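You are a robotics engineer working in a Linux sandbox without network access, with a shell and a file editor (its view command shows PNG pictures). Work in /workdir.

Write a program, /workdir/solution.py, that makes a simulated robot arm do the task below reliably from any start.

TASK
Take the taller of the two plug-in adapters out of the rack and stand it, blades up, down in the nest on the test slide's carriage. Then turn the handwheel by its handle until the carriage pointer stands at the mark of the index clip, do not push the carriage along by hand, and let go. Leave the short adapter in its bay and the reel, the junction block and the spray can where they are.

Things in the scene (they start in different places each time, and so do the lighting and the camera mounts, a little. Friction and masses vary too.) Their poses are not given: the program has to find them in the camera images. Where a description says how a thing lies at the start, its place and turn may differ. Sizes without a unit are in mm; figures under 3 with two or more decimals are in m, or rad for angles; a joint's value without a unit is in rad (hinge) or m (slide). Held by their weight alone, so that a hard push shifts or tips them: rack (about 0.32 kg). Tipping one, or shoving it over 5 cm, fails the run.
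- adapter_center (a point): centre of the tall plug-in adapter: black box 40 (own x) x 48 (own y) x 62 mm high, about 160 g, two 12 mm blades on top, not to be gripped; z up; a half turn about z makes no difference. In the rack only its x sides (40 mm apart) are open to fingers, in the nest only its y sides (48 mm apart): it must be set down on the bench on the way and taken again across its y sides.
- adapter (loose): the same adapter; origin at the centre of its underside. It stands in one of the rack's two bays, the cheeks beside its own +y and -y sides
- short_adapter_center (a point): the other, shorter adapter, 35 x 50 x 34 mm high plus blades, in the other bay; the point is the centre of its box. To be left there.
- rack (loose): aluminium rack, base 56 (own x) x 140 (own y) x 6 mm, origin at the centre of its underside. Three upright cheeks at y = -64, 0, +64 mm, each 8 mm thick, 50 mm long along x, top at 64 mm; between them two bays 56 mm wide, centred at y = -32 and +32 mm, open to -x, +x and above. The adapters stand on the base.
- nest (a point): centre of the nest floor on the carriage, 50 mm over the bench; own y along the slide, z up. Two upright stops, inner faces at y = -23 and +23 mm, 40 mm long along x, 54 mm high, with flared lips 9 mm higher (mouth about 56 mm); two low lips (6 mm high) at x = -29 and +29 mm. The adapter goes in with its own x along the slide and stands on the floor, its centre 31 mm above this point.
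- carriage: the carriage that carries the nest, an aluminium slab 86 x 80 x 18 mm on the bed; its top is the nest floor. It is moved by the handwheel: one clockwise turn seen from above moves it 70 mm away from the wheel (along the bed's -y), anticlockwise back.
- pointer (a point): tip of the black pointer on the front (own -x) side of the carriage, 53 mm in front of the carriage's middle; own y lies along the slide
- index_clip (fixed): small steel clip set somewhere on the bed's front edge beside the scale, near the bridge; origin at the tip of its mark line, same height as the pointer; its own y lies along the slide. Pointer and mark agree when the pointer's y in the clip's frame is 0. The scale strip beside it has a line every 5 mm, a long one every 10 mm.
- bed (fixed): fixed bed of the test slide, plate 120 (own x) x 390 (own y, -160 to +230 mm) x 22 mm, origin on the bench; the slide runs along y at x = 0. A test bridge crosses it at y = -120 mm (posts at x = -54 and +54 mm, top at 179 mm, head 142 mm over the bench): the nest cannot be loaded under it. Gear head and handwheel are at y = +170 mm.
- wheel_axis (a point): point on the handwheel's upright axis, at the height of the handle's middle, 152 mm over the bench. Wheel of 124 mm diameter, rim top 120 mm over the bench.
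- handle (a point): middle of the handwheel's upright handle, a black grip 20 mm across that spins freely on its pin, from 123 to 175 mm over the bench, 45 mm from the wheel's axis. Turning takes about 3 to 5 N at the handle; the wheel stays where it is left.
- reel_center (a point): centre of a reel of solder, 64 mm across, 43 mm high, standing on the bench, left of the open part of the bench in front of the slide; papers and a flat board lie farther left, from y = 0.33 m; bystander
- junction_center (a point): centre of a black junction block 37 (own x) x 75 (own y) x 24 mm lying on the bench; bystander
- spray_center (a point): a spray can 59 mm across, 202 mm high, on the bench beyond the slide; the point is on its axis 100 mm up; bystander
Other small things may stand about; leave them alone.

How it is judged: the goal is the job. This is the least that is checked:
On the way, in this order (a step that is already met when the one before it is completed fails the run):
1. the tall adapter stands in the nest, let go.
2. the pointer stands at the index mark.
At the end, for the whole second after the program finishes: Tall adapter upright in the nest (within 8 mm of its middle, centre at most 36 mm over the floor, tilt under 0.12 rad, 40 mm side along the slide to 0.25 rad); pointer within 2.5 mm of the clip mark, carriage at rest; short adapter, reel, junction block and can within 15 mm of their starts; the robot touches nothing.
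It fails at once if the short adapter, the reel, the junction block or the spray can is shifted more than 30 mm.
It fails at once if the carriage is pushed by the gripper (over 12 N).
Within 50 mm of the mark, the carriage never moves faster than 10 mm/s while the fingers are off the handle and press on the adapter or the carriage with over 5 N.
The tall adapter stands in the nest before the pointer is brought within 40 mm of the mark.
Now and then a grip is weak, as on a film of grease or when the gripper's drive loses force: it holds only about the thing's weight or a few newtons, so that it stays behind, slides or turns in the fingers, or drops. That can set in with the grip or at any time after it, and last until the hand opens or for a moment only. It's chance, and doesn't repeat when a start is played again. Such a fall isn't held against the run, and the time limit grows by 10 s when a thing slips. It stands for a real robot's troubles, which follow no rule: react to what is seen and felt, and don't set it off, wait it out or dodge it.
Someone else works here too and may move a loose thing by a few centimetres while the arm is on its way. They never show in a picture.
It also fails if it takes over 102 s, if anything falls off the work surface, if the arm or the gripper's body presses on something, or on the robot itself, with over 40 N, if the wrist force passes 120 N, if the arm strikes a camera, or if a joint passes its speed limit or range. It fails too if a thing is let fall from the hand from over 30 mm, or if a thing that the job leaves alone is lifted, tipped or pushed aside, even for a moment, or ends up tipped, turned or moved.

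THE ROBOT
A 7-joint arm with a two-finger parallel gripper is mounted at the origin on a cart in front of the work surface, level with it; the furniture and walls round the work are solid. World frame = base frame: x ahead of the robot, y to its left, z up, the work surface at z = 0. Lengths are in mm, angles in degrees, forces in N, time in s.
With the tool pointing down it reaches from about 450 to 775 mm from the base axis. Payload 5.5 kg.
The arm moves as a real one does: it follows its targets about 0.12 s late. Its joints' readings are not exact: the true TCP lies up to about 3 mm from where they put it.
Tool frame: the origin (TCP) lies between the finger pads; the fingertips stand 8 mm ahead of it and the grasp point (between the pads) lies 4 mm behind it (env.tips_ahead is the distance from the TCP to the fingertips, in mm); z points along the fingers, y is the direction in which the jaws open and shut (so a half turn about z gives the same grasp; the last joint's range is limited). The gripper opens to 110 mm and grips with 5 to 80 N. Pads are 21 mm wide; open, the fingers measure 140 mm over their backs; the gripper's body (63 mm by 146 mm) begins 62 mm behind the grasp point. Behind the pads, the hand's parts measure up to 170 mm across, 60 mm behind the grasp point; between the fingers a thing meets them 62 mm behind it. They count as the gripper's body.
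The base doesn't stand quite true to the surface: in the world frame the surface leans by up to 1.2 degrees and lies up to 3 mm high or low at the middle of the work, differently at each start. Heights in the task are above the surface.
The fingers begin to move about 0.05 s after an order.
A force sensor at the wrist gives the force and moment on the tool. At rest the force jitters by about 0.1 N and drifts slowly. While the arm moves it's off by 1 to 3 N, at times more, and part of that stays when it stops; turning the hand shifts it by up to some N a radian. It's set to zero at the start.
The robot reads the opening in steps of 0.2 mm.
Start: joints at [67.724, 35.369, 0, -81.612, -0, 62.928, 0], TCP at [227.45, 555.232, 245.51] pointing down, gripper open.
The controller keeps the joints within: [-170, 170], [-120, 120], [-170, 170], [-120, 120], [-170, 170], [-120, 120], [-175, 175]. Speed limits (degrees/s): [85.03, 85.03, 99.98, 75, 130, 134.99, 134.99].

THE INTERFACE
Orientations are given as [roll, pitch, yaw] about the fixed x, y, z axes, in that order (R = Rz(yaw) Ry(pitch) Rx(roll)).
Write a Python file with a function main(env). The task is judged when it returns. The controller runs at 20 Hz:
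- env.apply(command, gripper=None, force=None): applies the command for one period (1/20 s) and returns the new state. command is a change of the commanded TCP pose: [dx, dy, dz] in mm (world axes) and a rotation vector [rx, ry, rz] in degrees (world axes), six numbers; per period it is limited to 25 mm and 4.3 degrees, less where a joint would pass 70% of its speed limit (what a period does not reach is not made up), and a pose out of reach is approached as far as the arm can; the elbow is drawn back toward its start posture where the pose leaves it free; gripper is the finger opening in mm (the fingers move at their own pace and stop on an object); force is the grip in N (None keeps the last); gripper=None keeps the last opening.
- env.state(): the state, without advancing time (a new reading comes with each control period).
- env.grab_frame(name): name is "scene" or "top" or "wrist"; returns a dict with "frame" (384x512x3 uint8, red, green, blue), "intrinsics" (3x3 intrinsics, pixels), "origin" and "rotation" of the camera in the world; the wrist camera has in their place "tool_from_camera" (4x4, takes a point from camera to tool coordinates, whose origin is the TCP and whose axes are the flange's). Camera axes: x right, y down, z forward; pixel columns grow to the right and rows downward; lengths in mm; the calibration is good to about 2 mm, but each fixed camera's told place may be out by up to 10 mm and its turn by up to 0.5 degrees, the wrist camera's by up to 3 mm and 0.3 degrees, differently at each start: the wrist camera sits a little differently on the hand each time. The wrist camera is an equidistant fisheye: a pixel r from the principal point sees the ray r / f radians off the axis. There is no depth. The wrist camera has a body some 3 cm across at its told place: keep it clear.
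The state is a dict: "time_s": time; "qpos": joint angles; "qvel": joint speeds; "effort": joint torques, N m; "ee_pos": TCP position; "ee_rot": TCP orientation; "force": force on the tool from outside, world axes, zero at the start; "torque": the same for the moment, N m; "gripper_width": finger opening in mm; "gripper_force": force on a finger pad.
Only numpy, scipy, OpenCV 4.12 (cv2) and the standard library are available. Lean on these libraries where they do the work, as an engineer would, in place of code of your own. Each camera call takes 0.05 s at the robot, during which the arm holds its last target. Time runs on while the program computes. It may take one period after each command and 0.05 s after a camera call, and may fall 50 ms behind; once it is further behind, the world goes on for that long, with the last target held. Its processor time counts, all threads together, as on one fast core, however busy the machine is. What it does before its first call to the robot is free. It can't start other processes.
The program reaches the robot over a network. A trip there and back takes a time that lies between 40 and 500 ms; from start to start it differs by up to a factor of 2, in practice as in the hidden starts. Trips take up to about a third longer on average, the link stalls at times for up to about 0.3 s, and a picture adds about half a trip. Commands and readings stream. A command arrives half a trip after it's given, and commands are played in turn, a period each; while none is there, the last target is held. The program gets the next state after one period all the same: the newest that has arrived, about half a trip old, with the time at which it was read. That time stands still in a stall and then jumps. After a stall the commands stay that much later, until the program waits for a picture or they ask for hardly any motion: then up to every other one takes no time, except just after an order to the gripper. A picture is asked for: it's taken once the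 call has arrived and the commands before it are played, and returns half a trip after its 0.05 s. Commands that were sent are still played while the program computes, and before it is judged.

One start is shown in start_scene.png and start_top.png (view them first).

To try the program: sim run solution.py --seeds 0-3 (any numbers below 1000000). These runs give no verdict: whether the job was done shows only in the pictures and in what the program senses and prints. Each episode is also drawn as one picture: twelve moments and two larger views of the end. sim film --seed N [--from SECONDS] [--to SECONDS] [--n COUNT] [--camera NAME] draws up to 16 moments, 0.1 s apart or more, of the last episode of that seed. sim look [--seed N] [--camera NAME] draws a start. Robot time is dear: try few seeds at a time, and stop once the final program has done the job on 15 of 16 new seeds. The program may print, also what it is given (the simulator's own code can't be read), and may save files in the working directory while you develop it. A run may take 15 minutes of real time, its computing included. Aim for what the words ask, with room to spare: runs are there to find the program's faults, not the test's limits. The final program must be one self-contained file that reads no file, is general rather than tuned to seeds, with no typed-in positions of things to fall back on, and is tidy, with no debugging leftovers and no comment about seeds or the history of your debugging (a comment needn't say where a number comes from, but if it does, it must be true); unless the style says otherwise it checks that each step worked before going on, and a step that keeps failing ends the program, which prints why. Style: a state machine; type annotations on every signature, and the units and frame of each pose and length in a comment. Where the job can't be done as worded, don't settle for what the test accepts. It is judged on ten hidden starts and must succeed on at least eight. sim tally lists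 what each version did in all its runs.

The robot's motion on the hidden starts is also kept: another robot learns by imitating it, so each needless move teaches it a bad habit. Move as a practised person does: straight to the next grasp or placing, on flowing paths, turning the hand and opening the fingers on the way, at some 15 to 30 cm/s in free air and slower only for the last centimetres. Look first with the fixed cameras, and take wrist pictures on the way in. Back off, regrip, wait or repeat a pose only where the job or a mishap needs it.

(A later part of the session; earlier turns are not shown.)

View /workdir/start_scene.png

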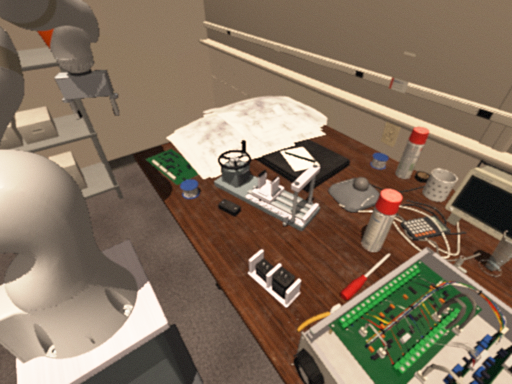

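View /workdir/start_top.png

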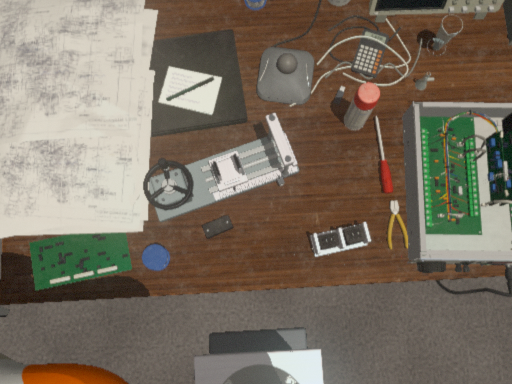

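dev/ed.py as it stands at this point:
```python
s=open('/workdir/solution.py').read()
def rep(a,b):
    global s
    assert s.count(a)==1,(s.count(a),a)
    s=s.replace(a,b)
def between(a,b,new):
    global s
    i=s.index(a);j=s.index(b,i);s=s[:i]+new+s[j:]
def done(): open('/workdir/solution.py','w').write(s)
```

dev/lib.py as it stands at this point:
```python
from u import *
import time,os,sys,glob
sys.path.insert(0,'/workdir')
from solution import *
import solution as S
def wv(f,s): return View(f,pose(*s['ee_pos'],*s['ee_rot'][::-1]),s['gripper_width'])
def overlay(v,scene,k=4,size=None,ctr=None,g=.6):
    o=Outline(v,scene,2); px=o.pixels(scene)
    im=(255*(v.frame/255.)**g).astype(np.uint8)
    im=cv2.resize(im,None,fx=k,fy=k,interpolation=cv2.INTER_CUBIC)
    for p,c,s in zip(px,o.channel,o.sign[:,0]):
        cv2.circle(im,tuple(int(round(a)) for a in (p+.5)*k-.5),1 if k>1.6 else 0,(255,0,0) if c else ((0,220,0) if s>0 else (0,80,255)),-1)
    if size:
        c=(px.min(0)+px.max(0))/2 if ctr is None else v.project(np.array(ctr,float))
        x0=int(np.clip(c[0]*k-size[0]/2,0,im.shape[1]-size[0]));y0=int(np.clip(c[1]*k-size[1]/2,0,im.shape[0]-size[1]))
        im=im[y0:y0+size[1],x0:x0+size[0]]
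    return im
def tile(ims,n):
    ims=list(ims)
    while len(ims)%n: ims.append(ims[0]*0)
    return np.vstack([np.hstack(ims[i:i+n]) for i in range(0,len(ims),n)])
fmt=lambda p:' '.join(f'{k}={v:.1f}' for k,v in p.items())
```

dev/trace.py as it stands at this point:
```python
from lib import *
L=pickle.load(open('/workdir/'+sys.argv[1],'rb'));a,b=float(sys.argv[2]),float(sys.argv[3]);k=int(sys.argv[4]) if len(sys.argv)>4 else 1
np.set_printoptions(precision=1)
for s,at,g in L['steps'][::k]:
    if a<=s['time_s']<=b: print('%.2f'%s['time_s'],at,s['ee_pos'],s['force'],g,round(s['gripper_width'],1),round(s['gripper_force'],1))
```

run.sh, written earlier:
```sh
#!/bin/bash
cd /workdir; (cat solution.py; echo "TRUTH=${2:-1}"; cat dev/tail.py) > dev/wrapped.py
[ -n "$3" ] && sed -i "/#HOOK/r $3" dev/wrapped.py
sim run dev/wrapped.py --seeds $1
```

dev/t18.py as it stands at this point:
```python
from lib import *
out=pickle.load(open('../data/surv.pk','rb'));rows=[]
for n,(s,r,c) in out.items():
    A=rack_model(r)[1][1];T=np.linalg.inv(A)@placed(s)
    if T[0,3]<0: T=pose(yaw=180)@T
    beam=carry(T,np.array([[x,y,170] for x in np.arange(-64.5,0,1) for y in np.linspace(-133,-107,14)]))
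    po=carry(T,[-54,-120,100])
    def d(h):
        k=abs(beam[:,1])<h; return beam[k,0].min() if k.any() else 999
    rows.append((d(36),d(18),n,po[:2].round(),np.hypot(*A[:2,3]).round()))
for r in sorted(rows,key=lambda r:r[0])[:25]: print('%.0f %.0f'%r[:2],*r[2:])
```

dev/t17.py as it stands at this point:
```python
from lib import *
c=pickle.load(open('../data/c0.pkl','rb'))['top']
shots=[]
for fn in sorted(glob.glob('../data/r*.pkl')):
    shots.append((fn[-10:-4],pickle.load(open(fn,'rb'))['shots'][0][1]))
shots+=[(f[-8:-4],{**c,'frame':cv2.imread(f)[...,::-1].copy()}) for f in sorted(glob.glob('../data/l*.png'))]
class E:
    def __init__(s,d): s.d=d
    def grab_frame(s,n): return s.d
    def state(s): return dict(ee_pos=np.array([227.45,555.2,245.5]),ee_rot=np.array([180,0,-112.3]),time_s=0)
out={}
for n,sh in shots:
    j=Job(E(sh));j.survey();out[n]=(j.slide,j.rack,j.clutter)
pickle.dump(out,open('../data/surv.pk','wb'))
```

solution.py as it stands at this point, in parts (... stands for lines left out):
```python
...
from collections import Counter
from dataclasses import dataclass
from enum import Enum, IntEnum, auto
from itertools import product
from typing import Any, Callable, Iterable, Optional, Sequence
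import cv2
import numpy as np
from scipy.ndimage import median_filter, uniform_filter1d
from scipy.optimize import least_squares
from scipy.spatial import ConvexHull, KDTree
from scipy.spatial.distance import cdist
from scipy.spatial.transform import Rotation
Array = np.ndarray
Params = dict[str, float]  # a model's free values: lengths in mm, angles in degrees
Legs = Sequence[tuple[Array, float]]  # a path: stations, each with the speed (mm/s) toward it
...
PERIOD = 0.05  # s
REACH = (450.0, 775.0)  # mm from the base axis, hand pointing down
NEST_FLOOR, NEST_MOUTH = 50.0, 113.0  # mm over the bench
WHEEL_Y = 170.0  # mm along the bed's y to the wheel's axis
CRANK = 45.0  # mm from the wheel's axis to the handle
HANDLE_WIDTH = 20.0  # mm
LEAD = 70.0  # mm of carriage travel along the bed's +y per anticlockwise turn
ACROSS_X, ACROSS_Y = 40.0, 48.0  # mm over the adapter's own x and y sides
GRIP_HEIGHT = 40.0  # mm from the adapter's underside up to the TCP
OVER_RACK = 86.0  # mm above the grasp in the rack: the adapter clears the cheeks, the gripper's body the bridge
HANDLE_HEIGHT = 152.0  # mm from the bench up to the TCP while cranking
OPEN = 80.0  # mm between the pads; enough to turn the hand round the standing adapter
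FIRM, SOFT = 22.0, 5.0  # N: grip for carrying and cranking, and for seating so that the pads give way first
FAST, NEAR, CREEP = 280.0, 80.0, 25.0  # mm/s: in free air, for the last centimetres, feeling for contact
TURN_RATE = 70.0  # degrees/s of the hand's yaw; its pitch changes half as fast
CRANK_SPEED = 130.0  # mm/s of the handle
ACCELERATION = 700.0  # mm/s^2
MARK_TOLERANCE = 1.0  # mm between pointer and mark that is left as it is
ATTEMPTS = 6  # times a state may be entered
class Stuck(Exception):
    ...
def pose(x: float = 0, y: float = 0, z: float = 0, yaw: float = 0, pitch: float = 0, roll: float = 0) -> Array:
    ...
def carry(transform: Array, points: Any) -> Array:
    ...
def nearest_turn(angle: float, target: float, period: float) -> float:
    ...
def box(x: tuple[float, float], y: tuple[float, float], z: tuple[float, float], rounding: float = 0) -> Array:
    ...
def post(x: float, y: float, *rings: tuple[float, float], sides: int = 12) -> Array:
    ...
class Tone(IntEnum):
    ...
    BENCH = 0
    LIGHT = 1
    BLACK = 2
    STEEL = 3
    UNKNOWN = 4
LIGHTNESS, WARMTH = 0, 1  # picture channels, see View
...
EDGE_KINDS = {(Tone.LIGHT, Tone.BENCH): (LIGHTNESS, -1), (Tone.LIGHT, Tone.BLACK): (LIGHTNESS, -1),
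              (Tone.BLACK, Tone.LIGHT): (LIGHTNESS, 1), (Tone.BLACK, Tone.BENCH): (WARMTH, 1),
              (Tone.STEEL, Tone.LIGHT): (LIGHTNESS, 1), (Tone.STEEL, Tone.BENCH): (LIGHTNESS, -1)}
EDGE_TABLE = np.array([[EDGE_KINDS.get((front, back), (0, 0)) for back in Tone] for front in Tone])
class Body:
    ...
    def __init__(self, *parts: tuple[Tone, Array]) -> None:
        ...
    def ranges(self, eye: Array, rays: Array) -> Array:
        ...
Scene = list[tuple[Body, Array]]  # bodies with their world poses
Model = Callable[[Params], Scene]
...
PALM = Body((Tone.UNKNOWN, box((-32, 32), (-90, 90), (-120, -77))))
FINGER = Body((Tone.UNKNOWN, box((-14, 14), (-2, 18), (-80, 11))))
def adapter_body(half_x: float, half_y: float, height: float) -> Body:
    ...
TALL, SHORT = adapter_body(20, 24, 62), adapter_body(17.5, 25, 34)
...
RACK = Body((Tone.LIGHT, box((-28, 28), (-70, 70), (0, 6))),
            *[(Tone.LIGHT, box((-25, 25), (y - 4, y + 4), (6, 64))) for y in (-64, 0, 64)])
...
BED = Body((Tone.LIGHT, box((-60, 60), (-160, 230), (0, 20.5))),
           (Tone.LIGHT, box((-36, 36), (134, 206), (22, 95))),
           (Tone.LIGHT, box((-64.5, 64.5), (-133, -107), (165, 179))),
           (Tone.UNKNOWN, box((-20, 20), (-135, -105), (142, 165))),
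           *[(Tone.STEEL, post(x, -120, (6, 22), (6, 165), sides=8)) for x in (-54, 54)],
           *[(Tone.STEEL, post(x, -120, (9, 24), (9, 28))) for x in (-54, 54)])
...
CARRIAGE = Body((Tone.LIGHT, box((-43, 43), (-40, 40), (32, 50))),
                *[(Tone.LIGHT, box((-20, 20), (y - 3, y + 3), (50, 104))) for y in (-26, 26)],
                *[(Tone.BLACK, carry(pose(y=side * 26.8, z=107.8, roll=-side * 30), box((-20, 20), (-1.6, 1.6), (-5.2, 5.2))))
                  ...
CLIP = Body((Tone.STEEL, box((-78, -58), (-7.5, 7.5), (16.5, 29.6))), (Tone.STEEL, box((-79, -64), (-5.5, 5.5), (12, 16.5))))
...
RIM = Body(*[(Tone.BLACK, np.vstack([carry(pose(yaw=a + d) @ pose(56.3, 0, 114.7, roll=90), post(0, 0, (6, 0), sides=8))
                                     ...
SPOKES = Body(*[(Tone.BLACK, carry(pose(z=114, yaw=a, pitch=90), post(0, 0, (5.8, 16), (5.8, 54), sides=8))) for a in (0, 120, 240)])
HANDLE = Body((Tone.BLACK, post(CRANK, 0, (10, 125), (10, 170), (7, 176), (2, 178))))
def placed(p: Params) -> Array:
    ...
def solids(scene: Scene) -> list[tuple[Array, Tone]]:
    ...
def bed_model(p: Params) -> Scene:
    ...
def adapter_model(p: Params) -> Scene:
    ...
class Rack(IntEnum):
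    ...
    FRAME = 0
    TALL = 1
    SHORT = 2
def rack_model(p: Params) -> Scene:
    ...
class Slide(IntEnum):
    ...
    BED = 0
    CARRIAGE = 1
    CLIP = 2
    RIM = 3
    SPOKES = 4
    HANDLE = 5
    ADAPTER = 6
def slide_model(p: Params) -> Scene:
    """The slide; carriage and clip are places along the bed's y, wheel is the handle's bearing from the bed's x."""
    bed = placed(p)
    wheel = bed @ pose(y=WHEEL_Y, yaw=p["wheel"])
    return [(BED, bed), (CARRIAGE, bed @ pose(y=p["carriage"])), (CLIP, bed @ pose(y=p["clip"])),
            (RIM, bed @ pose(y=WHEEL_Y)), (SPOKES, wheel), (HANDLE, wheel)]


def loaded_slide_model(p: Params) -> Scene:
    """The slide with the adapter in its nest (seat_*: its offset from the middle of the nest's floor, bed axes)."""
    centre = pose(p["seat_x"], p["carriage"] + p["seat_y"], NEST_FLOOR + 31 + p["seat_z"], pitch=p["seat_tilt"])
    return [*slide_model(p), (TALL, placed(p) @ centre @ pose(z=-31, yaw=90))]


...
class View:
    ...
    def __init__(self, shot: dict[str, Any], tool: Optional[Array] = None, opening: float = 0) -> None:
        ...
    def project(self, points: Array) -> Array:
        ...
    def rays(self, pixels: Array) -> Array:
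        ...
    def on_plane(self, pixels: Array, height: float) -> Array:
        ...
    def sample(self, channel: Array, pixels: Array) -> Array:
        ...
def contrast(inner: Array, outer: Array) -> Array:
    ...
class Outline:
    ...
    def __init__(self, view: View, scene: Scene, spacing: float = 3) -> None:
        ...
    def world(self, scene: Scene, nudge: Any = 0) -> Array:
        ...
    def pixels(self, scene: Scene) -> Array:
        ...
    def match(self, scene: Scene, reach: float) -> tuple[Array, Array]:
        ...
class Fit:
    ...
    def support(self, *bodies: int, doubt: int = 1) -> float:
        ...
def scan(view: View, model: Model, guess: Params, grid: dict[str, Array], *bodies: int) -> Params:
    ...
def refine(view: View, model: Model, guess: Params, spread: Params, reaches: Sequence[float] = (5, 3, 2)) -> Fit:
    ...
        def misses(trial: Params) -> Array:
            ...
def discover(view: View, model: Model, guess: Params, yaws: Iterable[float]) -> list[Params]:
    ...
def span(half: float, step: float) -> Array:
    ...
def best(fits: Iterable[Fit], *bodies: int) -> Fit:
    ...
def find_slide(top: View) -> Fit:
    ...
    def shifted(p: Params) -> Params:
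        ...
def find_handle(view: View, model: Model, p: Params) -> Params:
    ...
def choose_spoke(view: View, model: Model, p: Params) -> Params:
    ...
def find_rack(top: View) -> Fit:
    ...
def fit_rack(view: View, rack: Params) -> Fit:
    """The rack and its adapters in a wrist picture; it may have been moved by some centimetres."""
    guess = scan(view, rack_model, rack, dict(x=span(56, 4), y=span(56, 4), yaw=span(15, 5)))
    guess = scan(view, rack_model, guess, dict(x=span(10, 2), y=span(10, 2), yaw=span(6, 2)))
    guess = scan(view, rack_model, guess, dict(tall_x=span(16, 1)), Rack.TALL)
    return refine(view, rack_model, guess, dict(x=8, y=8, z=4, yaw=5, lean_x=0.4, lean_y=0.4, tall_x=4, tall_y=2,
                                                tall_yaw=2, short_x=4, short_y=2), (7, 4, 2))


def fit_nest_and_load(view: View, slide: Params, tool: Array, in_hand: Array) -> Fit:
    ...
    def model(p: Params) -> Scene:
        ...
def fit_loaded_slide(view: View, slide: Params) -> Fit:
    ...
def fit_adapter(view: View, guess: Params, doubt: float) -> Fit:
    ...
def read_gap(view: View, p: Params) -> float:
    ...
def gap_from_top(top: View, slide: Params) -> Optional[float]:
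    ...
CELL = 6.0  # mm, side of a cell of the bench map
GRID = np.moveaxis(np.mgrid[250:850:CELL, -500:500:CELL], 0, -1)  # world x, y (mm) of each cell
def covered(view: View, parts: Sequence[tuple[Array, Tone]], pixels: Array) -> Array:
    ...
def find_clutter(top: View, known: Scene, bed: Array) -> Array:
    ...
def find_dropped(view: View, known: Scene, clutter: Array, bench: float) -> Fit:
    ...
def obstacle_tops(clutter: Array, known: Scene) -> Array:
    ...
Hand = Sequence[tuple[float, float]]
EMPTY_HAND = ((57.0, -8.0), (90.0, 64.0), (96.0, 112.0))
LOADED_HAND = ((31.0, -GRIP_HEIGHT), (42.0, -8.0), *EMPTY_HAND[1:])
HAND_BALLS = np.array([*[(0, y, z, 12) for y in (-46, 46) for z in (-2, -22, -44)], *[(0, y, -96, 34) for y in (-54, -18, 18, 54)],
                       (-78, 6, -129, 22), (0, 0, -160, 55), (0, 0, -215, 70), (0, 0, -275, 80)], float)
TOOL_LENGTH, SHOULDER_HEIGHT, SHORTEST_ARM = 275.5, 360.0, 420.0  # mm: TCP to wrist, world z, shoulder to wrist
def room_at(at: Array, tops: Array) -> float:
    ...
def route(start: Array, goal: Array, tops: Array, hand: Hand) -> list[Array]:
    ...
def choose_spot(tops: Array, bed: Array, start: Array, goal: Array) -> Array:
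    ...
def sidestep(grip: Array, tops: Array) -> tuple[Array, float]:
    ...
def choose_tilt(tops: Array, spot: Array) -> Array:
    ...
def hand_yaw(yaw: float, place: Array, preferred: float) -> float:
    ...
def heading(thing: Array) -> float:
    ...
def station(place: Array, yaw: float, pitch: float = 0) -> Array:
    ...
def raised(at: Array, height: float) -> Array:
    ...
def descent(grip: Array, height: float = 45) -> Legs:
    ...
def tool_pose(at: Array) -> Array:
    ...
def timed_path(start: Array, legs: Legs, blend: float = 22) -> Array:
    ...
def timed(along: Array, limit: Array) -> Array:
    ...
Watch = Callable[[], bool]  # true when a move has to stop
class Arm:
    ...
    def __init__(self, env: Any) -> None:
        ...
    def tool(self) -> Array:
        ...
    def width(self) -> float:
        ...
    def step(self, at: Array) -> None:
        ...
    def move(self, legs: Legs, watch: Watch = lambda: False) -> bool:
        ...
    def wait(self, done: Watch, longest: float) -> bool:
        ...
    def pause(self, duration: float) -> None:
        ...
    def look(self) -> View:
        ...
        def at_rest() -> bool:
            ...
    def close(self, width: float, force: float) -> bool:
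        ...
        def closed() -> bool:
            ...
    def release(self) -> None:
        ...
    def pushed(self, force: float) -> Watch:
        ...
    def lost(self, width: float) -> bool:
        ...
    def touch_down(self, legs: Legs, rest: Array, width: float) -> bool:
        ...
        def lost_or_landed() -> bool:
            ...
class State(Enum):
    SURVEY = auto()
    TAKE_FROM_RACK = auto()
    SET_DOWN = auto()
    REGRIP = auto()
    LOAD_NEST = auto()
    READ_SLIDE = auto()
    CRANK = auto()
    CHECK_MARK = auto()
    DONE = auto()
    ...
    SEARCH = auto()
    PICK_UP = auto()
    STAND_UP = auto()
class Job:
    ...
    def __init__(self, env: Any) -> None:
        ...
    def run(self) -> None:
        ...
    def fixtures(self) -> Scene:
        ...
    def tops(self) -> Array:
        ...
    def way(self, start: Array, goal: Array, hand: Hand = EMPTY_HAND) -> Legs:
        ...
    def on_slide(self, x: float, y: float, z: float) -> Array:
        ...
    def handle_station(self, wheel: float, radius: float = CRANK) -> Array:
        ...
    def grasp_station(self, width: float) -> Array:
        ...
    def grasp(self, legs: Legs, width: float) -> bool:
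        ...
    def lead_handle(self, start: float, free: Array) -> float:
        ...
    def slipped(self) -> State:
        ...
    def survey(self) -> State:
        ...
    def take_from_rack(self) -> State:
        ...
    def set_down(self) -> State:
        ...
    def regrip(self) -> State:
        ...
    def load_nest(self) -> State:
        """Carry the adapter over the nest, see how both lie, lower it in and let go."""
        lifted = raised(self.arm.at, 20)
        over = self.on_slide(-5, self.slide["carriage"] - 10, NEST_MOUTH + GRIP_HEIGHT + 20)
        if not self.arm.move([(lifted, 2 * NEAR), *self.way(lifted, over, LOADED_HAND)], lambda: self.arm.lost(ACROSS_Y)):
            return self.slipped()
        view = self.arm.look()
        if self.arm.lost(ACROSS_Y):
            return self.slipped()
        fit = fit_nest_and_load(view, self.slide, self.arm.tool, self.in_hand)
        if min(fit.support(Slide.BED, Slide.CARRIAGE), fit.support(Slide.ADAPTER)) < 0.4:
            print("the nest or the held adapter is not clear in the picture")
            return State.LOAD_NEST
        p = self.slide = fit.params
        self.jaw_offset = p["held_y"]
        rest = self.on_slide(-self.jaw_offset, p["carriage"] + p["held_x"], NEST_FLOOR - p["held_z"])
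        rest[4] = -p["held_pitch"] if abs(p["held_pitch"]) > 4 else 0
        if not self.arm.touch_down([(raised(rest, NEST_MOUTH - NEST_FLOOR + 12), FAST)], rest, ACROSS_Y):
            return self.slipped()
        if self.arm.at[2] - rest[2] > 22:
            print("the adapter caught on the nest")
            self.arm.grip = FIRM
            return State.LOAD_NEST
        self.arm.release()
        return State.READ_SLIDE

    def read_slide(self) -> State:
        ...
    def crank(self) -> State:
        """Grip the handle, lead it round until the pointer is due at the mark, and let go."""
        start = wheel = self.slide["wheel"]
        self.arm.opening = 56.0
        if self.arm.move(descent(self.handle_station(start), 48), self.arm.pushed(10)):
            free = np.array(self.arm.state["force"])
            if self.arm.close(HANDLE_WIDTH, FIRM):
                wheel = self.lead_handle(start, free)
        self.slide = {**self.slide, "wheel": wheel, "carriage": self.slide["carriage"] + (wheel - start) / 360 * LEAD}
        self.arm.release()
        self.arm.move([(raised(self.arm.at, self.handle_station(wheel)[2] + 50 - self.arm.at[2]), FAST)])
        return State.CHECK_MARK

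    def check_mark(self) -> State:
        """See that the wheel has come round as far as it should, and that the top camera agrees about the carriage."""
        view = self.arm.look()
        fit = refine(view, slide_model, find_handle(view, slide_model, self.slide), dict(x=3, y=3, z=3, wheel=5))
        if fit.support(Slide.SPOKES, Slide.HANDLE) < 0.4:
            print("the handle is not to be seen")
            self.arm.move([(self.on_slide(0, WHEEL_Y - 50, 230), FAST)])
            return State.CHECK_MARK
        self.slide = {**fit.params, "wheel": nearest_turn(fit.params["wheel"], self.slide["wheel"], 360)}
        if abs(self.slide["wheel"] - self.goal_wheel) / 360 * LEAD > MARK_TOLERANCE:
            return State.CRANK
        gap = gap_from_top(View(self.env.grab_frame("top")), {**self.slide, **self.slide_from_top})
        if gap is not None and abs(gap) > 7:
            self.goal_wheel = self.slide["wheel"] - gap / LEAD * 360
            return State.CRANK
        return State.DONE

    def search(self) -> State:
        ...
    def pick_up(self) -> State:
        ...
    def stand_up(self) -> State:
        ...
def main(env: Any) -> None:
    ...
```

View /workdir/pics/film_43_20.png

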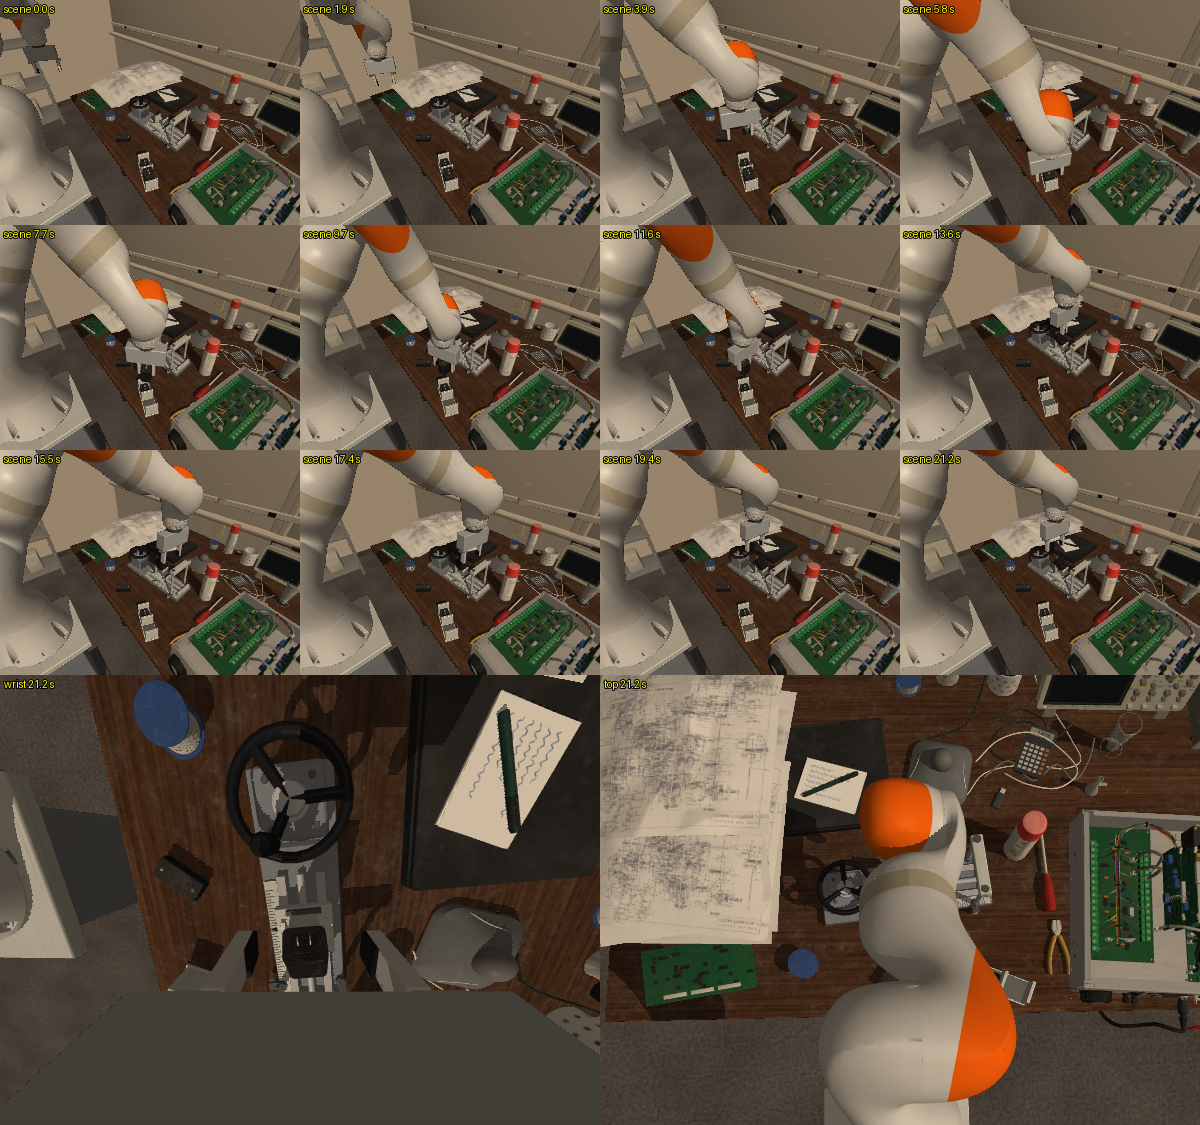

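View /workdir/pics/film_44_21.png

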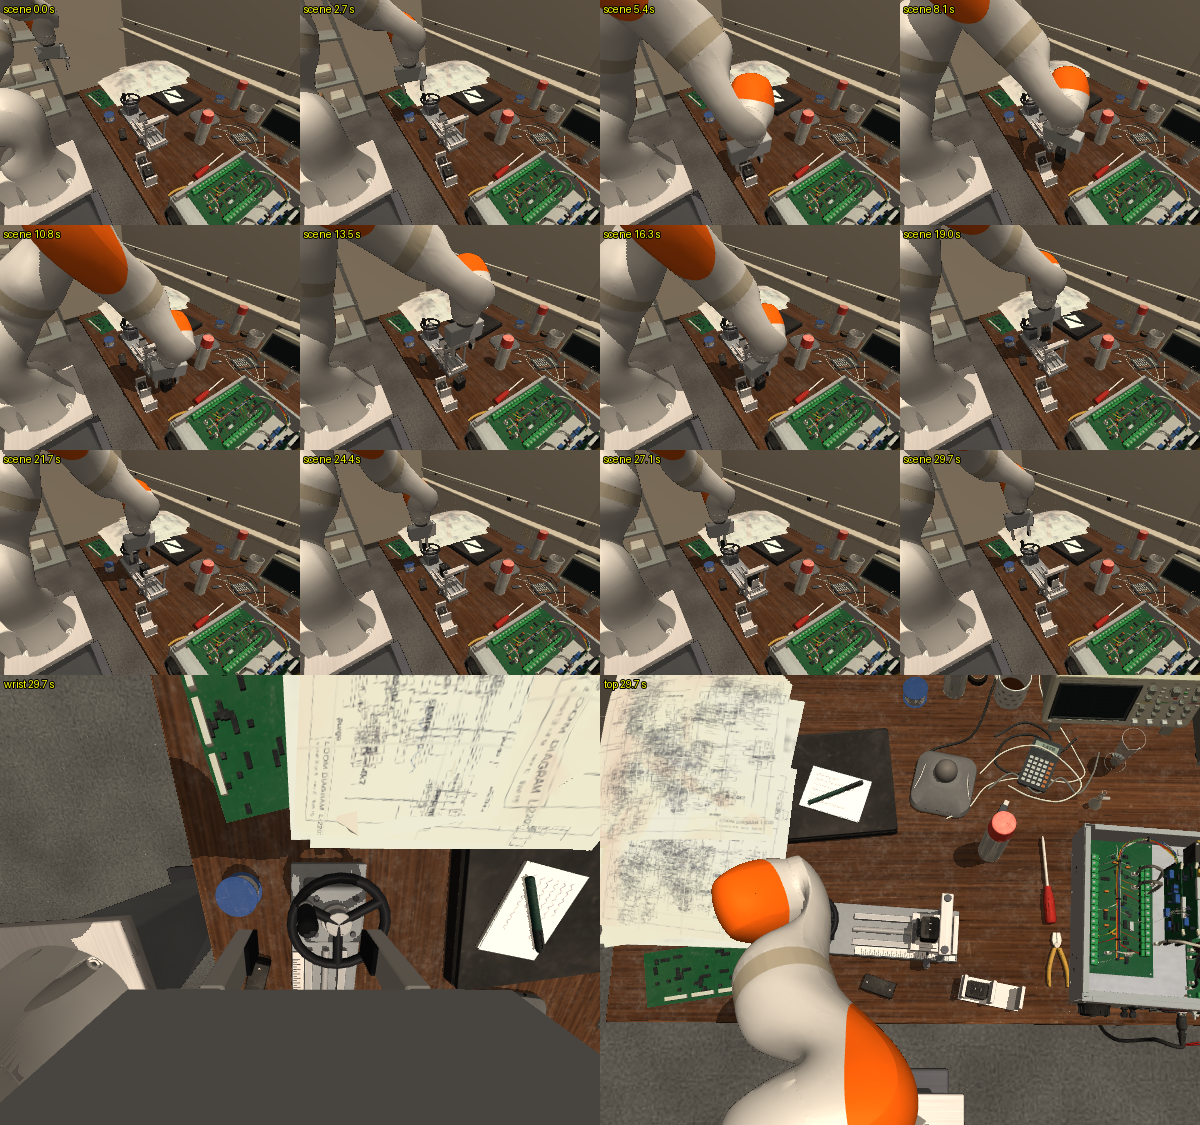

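```bash
cd /workdir/dev && python3 - <<'E'
from ed import *
rep('''self.on_slide(-5, self.slide["carriage"] - 10, NEST_MOUTH + GRIP_HEIGHT + 20)''','''self.on_slide(0, self.slide["carriage"], NEST_MOUTH + GRIP_HEIGHT + 18)''')
done()
E
(echo "    WHEN = [lambda j,a: j.visits[State.LOAD_NEST]==1 and np.linalg.norm(a.at-j.on_slide(0, j.slide['carriage'],171))<0.5, lambda j,a: j.visits[State.CRANK]==1 and a.width<22 and np.linalg.norm(a.at[:2]-j.handle_station(0)[:2])<12]"; cat hookA.txt | sed "s/inj\['left'\] = 4; inj\['w'\] = a.width + 5/inj['left'] = 4 if inj['n']==1 else 8; inj['w'] = a.width + 5/") > hook.txt; ./run.sh 20,22 1 dev/hook.txt
```

```text
seed 20: ran (29.02 s, 0.82 s of it while the program computed)
  peaks (forces smoothed over 0.04 s; joint_speed as a share of its limit): {'wrist_N': 23.32, 'joint_speed': 0.64}
  printed:
      0.0 s  SURVEY
    data/r272344.pkl
      0.0 s  TAKE_FROM_RACK
      6.2 s  SET_DOWN
     10.4 s  REGRIP
     11.5 s  LOAD_NEST
    INJECT [599. -69. 171. -83.   0.]
    the adapter slipped
     13.8 s  READ_SLIDE
    gaps 114.70980844060217 116.1350939611512 seat [1.7, -0.3, 0.6, -0.0]
     14.8 s  CRANK
    INJECT [621. 116. 154. -84.   0.]
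    the handle slipped or jammed
     19.0 s  CHECK_MARK
     19.4 s  CRANK
     24.2 s  CHECK_MARK
    top gap None
    done 24.6917
seed 22: ran (29.42 s, 0.81 s of it while the program computed)
  peaks (forces smoothed over 0.04 s; joint_speed as a share of its limit): {'wrist_N': 21.79, 'joint_speed': 0.54}
  printed:
      0.0 s  SURVEY
    data/r293955.pkl
      0.0 s  TAKE_FROM_RACK
      5.8 s  SET_DOWN
     10.5 s  REGRIP
     11.9 s  LOAD_NEST
    INJECT [614.  29. 171. -81.   0.]
    the adapter slipped
     14.4 s  READ_SLIDE
    gaps 108.50878778355695 109.8751205107635 seat [5.4, -1.3, -0.2, 0.2]
     15.5 s  CRANK
    INJECT [634. 182. 149. -81.   0.]
    the handle slipped or jammed
     18.4 s  CHECK_MARK
     18.9 s  CRANK
     24.7 s  CHECK_MARK
    top gap 0.807985431555494
    done 25.2167
seed 20 drawn, picture: /workdir/pics/film_46_20.png
seed 22 drawn, picture: /workdir/pics/film_46_22.png
2 run
```

```bash
cd /workdir/dev && python3 truth.py 272344 293955; python3 - <<'E'
from lib import *
ims=[]
for n in ('272344','293955'):
    L=pickle.load(open('../data/r%s.pkl'%n,'rb'))
    last={}
    for x in L['fits']: last[x[0]]=x
    for k,x in last.items(): print('    ',x[0],fmt({a:b for a,b in x[1].items() if a not in('across','along')})[:190],x[3])
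    ims+=[L['shots'][k][1]['frame'] for k in (3,4)]
a=cv2.imread('../a.png')[...,::-1];t=tile(ims,4);a=np.pad(a,((0,0),(0,t.shape[1]-a.shape[1]),(0,0)))
save('../a.png',np.vstack([a,t]))
E
```

View /workdir/a.png

```text
272344 gap -0.8 seat 2.9 1.0 clip -119 F [ 4.  2. 10.] [4. 2. 7.] [19. 11. 16.] Fh [20. 11. 15.] q4 -116.1 q7 113.0
293955 gap 0.0 seat 6.8 0.3 clip -91 F [ 2.  5. 11.] [3. 1. 3.] [18.  8. 16.] Fh [18.  8. 16.] q4 -118.0 q7 135.0
     1 x=372.8 y=-242.7 z=3.5 yaw=-22.3 lean_x=-0.2 lean_y=-1.2 tall_x=-2.5 tall_y=-0.5 tall_yaw=0.7 short_x=-1.9 short_y=-0.9 [0.92, 0.96, 0.83]
     2 x=457.6 y=-104.5 z=3.8 yaw=-84.2 lean_x=0.0 lean_y=0.0 tipped=0.0 side=0.0 [0.87]
     4 x=598.1 y=-67.1 z=3.5 yaw=5.9 lean_x=-0.7 lean_y=-0.9 carriage=-3.8 clip=-119.9 wheel=480.6 seat_x=1.7 seat_y=-0.3 seat_z=0.6 seat_tilt=-0.0 [0.92, 0.7, 0.8, 0.9, 0.64, 0.0, 0.89]
     5 x=597.6 y=-66.8 z=4.2 yaw=5.9 lean_x=-0.7 lean_y=-0.9 carriage=-59.9 clip=-119.9 wheel=16.8 seat_x=1.7 seat_y=-0.3 seat_z=0.6 seat_tilt=-0.0 [0.94, 0.0, 0.0, 0.92, 0.8, 0.72]
     6 x=597.3 y=-66.9 z=4.4 yaw=5.9 lean_x=-0.7 lean_y=-0.9 carriage=-131.9 clip=-119.9 wheel=7.0 seat_x=1.7 seat_y=-0.3 seat_z=0.6 seat_tilt=-0.0 [0.65, 0.0, 0.0, 0.95, 0.71, 0.85]
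     7 x=593.4 y=-73.8 z=1.0 yaw=6.8 lean_x=0.0 lean_y=0.0 carriage=-121.0 clip=-121.5 wheel=240.5 seat_x=1.7 seat_y=-0.3 seat_z=0.6 seat_tilt=-0.0 [0.64, 0.82, 0.62, 0.01, 0.0, 0.0, 0.89]
     1 x=480.5 y=-177.9 z=1.1 yaw=206.9 lean_x=-0.8 lean_y=-0.2 tall_x=0.3 tall_y=1.6 tall_yaw=0.6 short_x=1.7 short_y=0.3 [0.95, 0.95, 0.89]
     2 x=424.0 y=-56.9 z=0.8 yaw=100.2 lean_x=0.0 lean_y=0.0 tipped=0.0 side=0.0 [0.99]
     4 x=615.3 y=13.5 z=-2.9 yaw=9.0 lean_x=0.0 lean_y=0.1 carriage=17.9 clip=-91.9 wheel=231.2 seat_x=5.4 seat_y=-1.3 seat_z=-0.2 seat_tilt=0.2 [0.86, 0.65, 0.77, 0.87, 0.71, 0.03, 0.99]
     5 x=614.9 y=13.7 z=-2.9 yaw=9.0 lean_x=0.0 lean_y=0.1 carriage=11.4 clip=-91.9 wheel=-8.5 seat_x=5.4 seat_y=-1.3 seat_z=-0.2 seat_tilt=0.2 [0.96, 0.54, 0.0, 0.91, 0.69, 0.87]
     6 x=614.8 y=13.3 z=-2.7 yaw=9.0 lean_x=0.0 lean_y=0.1 carriage=-97.1 clip=-91.9 wheel=155.2 seat_x=5.4 seat_y=-1.3 seat_z=-0.2 seat_tilt=0.2 [0.69, 0.0, 0.0, 0.95, 0.73, 0.8]
     7 x=610.3 y=10.8 z=-0.9 yaw=9.1 lean_x=0.0 lean_y=0.0 carriage=-89.5 clip=-90.3 wheel=-9.1 seat_x=5.4 seat_y=-1.3 seat_z=-0.2 seat_tilt=0.2 [0.74, 0.52, 0.78, 0.03, 0.0, 0.0, 0.87]
```

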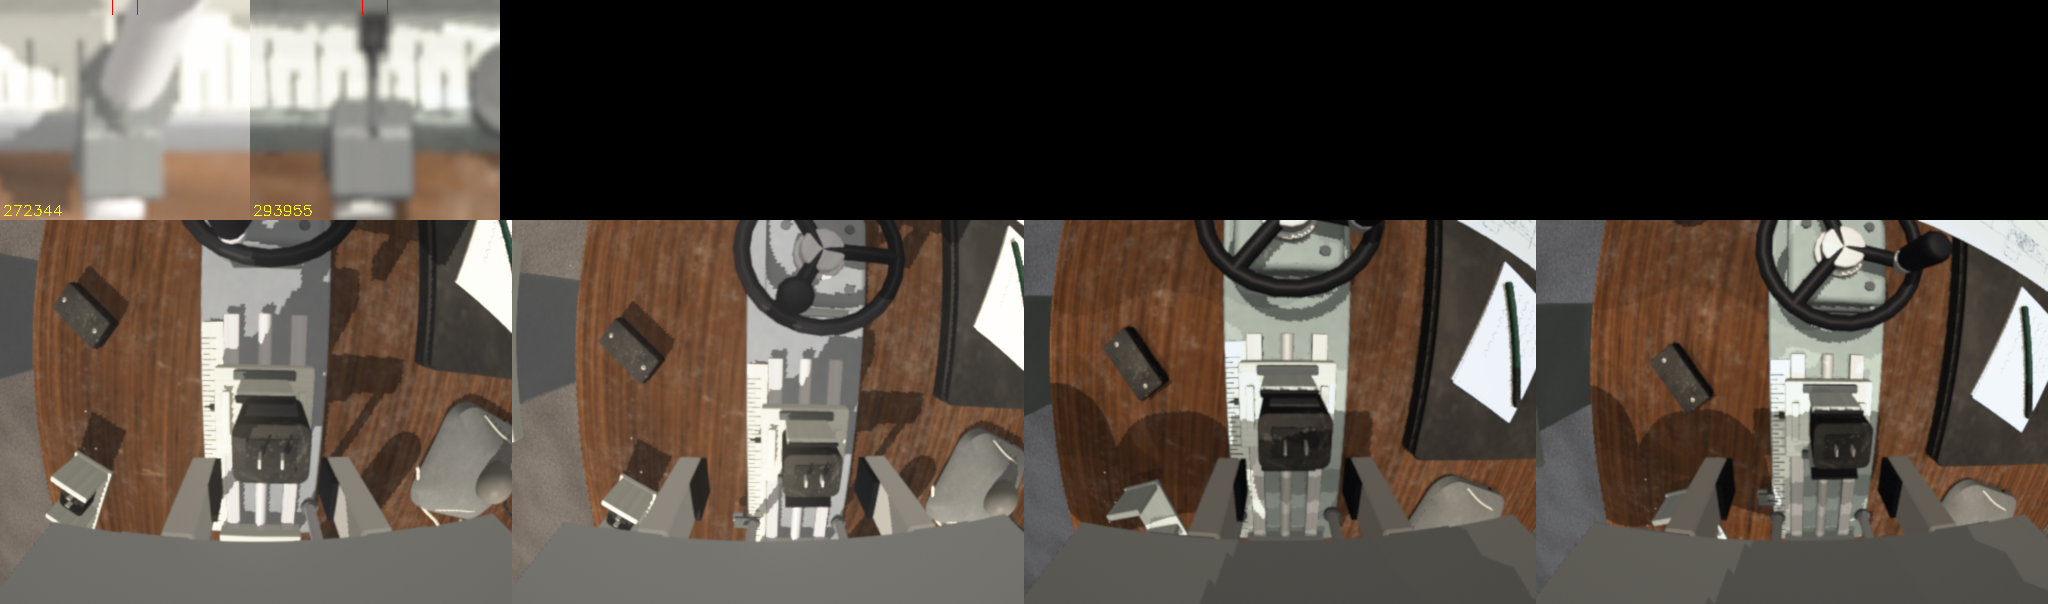

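```bash
cd /workdir/dev && python3 - <<'E'
from ed import *
rep('''        self.slide = {**self.slide, "wheel": wheel, "carriage": self.slide["carriage"] + (wheel - start) / 360 * LEAD}
''','''        self.slide = wound(self.slide, wheel)
''')
rep('''        self.slide = {**fit.params, "wheel": nearest_turn(fit.params["wheel"], self.slide["wheel"], 360)}
''','''        self.slide = {**fit.params, "wheel": self.slide["wheel"]}
        self.slide = wound(self.slide, nearest_turn(fit.params["wheel"], self.slide["wheel"], 360))
''')
rep('''def loaded_slide_model(''','''def wound(p: Params, wheel: float) -> Params:
    """The slide's values after its wheel has been turned to a bearing (degrees, whole turns included)."""
    return {**p, "wheel": wheel, "carriage": p["carriage"] + (wheel - p["wheel"]) / 360 * LEAD}


def loaded_slide_model(''')
rep('dict(tall_x=span(16, 1))','dict(tall_x=span(24, 1))')
done()
E
python3 - <<'E'
from lib import *
b=pickle.load(open('../data/surv.pk','rb'))
for fn in sorted(glob.glob('../data/r*.pkl')):
    L=pickle.load(open(fn,'rb'));n=fn[-10:-4]
    if n in b:
        f=fit_rack(wv(*L['shots'][1][1:]),b[n][1]);print(n,'%.1f %.1f %.2f'%(f.params['tall_x'],L['fits'][0][1]['tall_x'],f.support(1)),end=' | ')
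E
cat > hook.txt <<'E'
    global fit_nest_and_load
    _fn = fit_nest_and_load
    def fit_nest_and_load(*a):
        f = _fn(*a)
        if job.visits[State.LOAD_NEST] == 1: f.params['held_y'] += 10
        return f
E
./run.sh 23 1 dev/hook.txt
```

```text
231219 1.3 1.3 0.99 | 242898 -1.1 -1.1 0.98 | 245390 1.4 1.4 0.81 | 247003 0.6 0.7 0.99 | 250017 -1.0 -1.0 0.95 | 253228 -2.5 -2.5 0.97 | 256860 -1.0 -0.9 0.99 | 257948 -1.6 -1.6 0.97 | 259596 0.5 0.5 0.88 | 259787 -1.0 -1.1 0.88 | 265152 1.3 1.4 0.99 | 267684 -0.2 -0.1 0.99 | 267693 1.0 1.0 0.99 | 271284 1.1 1.1 0.99 | 278275 -1.1 -1.0 0.79 | 285383 -1.1 -1.1 0.97 | 286039 0.9 0.8 0.97 | 291358 -1.4 -1.4 0.97 | 291469 -3.4 -3.4 0.99 | 294199 -3.1 -3.1 0.98 | 299065 -1.8 -1.8 0.99 | 299705 2.9 2.9 0.99 | 300035 0.5 0.5 0.89 | 303453 2.6 2.5 0.89 | seed 23: ran (32.31 s, 1.35 s of it while the program computed)
  peaks (forces smoothed over 0.04 s; joint_speed as a share of its limit): {'wrist_N': 9.99, 'joint_speed': 0.53}
  printed:
      0.0 s  SURVEY
    data/r255417.pkl
      0.0 s  TAKE_FROM_RACK
      5.9 s  SET_DOWN
     10.1 s  REGRIP
     11.4 s  LOAD_NEST
     15.1 s  READ_SLIDE
    the adapter is not in the nest
     16.4 s  SEARCH
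     17.7 s  READ_SLIDE
    the adapter is not in the nest
     19.0 s  SEARCH
     20.4 s  READ_SLIDE
    the adapter is not in the nest
     21.7 s  SEARCH
     22.7 s  READ_SLIDE
    the adapter is not in the nest
     23.7 s  SEARCH
     25.4 s  READ_SLIDE
    the adapter is not in the nest
     27.2 s  SEARCH
     28.5 s  READ_SLIDE
    the adapter is not in the nest
     29.9 s  SEARCH
    stopped READ_SLIDE keeps failing
seed 23 drawn, picture: /workdir/pics/film_47_23.png
1 run
```

```bash
cd /workdir/dev && python3 - <<'E'
from lib import *
ims=[]
L=pickle.load(open('../data/r255417.pkl','rb'))
for x in L['fits']:
    if x[0] in (3,4,5) and 'carriage' in x[1]: print('    ',x[0],fmt({a:b for a,b in x[1].items() if a not in('across','along')})[:260],x[3])
for k in (3,4,5):
    p=[x for x in L['fits'] if x[0]==k and 'carriage' in x[1]][0][1];v=wv(*L['shots'][k][1:])
    ims.append(overlay(v,loaded_slide_model(p) if k>3 else slide_model(p),4,(640,700),carry(placed(p),[0,p['carriage'],90])))
save('../a.png',tile(ims,3))
E
python3 trace.py data/r255417.pkl 14.3 15.6 2
```

View /workdir/a.png

```text
     3 x=575.5 y=51.8 z=5.2 yaw=10.9 lean_x=-0.7 lean_y=-0.8 carriage=3.7 clip=-100.4 wheel=278.6 held_x=2.1 held_y=11.6 held_z=-46.9 held_pitch=0.0 [0.85, 0.85, 0.0, 0.85, 0.0, 0.85, 0.97]
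     4 x=575.0 y=51.9 z=5.2 yaw=10.9 lean_x=-0.5 lean_y=-0.9 carriage=3.4 clip=-101.3 wheel=278.7 held_x=2.1 held_y=11.6 held_z=-46.9 held_pitch=0.0 seat_x=-15.2 seat_y=-13.8 seat_z=-18.8 seat_tilt=1.7 [0.84, 0.6, 0.82, 0.86, 0.74, 0.67, 0.36]
     5 x=575.7 y=51.1 z=4.6 yaw=10.9 lean_x=-0.7 lean_y=-0.9 carriage=3.5 clip=-100.9 wheel=278.6 held_x=2.1 held_y=11.6 held_z=-46.9 held_pitch=0.0 seat_x=-10.8 seat_y=0.8 seat_z=4.6 seat_tilt=9.3 [0.73, 0.83, 0.87, 0.0, 0.0, 0.0, 0.93]
14.38 [561.7  56.6 134.  -79.1   0. ] [561.6  56.6 150. ] [-1.1  0.9 -2.8] 0.0 47.9 22.0
14.46 [561.7  56.6 126.2 -79.1   0. ] [561.6  56.6 143.9] [-0.6  1.7 -1.9] 0.0 47.9 22.0
14.58 [561.7  56.6 118.4 -79.1   0. ] [561.6  56.6 134.4] [-1.   1.9 -1.9] 0.0 47.9 22.0
14.68 [561.7  56.6 110.7 -79.1   0. ] [561.6  56.6 127.3] [-1.1  1.4 -1.6] 0.0 47.9 22.0
14.78 [561.7  56.6 107.  -79.1   0. ] [561.6  56.6 118.9] [-0.6  1.6 -2.2] 0.0 48.2 5.0
14.88 [561.7  56.6 104.6 -79.1   0. ] [561.6  56.5 111.7] [-1.1  1.2 -2.1] 0.0 48.2 5.0
14.97 [561.7  56.6 102.1 -79.1   0. ] [561.6  56.6 108.1] [1.  1.7 7.4] 0.0 48.2 5.0
15.07 [561.7  56.6 100.9 -79.1   0. ] [562.1  56.6 105.3] [2.1 2.2 9. ] 80.0 49.4 5.1
15.17 [561.7  56.6 101.8 -79.1   0. ] [562.2  56.7 103.1] [2.9 2.4 9.5] 80.0 50.6 5.2
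15.28 [561.7  56.6 108.1 -79.1   0. ] [561.6  56.6 101.2] [-1.1  1.8 -0.6] 80.0 72.6 0.0
15.38 [561.7  56.6 121.  -79.1   0. ] [561.6  56.5 102.5] [-1.4  1.5 -1. ] 80.0 79.1 0.0
15.48 [560.1  58.4 138.6 -79.1   0. ] [561.5  56.5 108.7] [-1.5  1.7 -1.1] 80.0 79.9 0.0
15.58 [553.4  66.5 156.2 -79.1   0. ] [561.5  56.6 121.1] [-0.5  1.3 -1. ] 80.0 80.1 0.0
```

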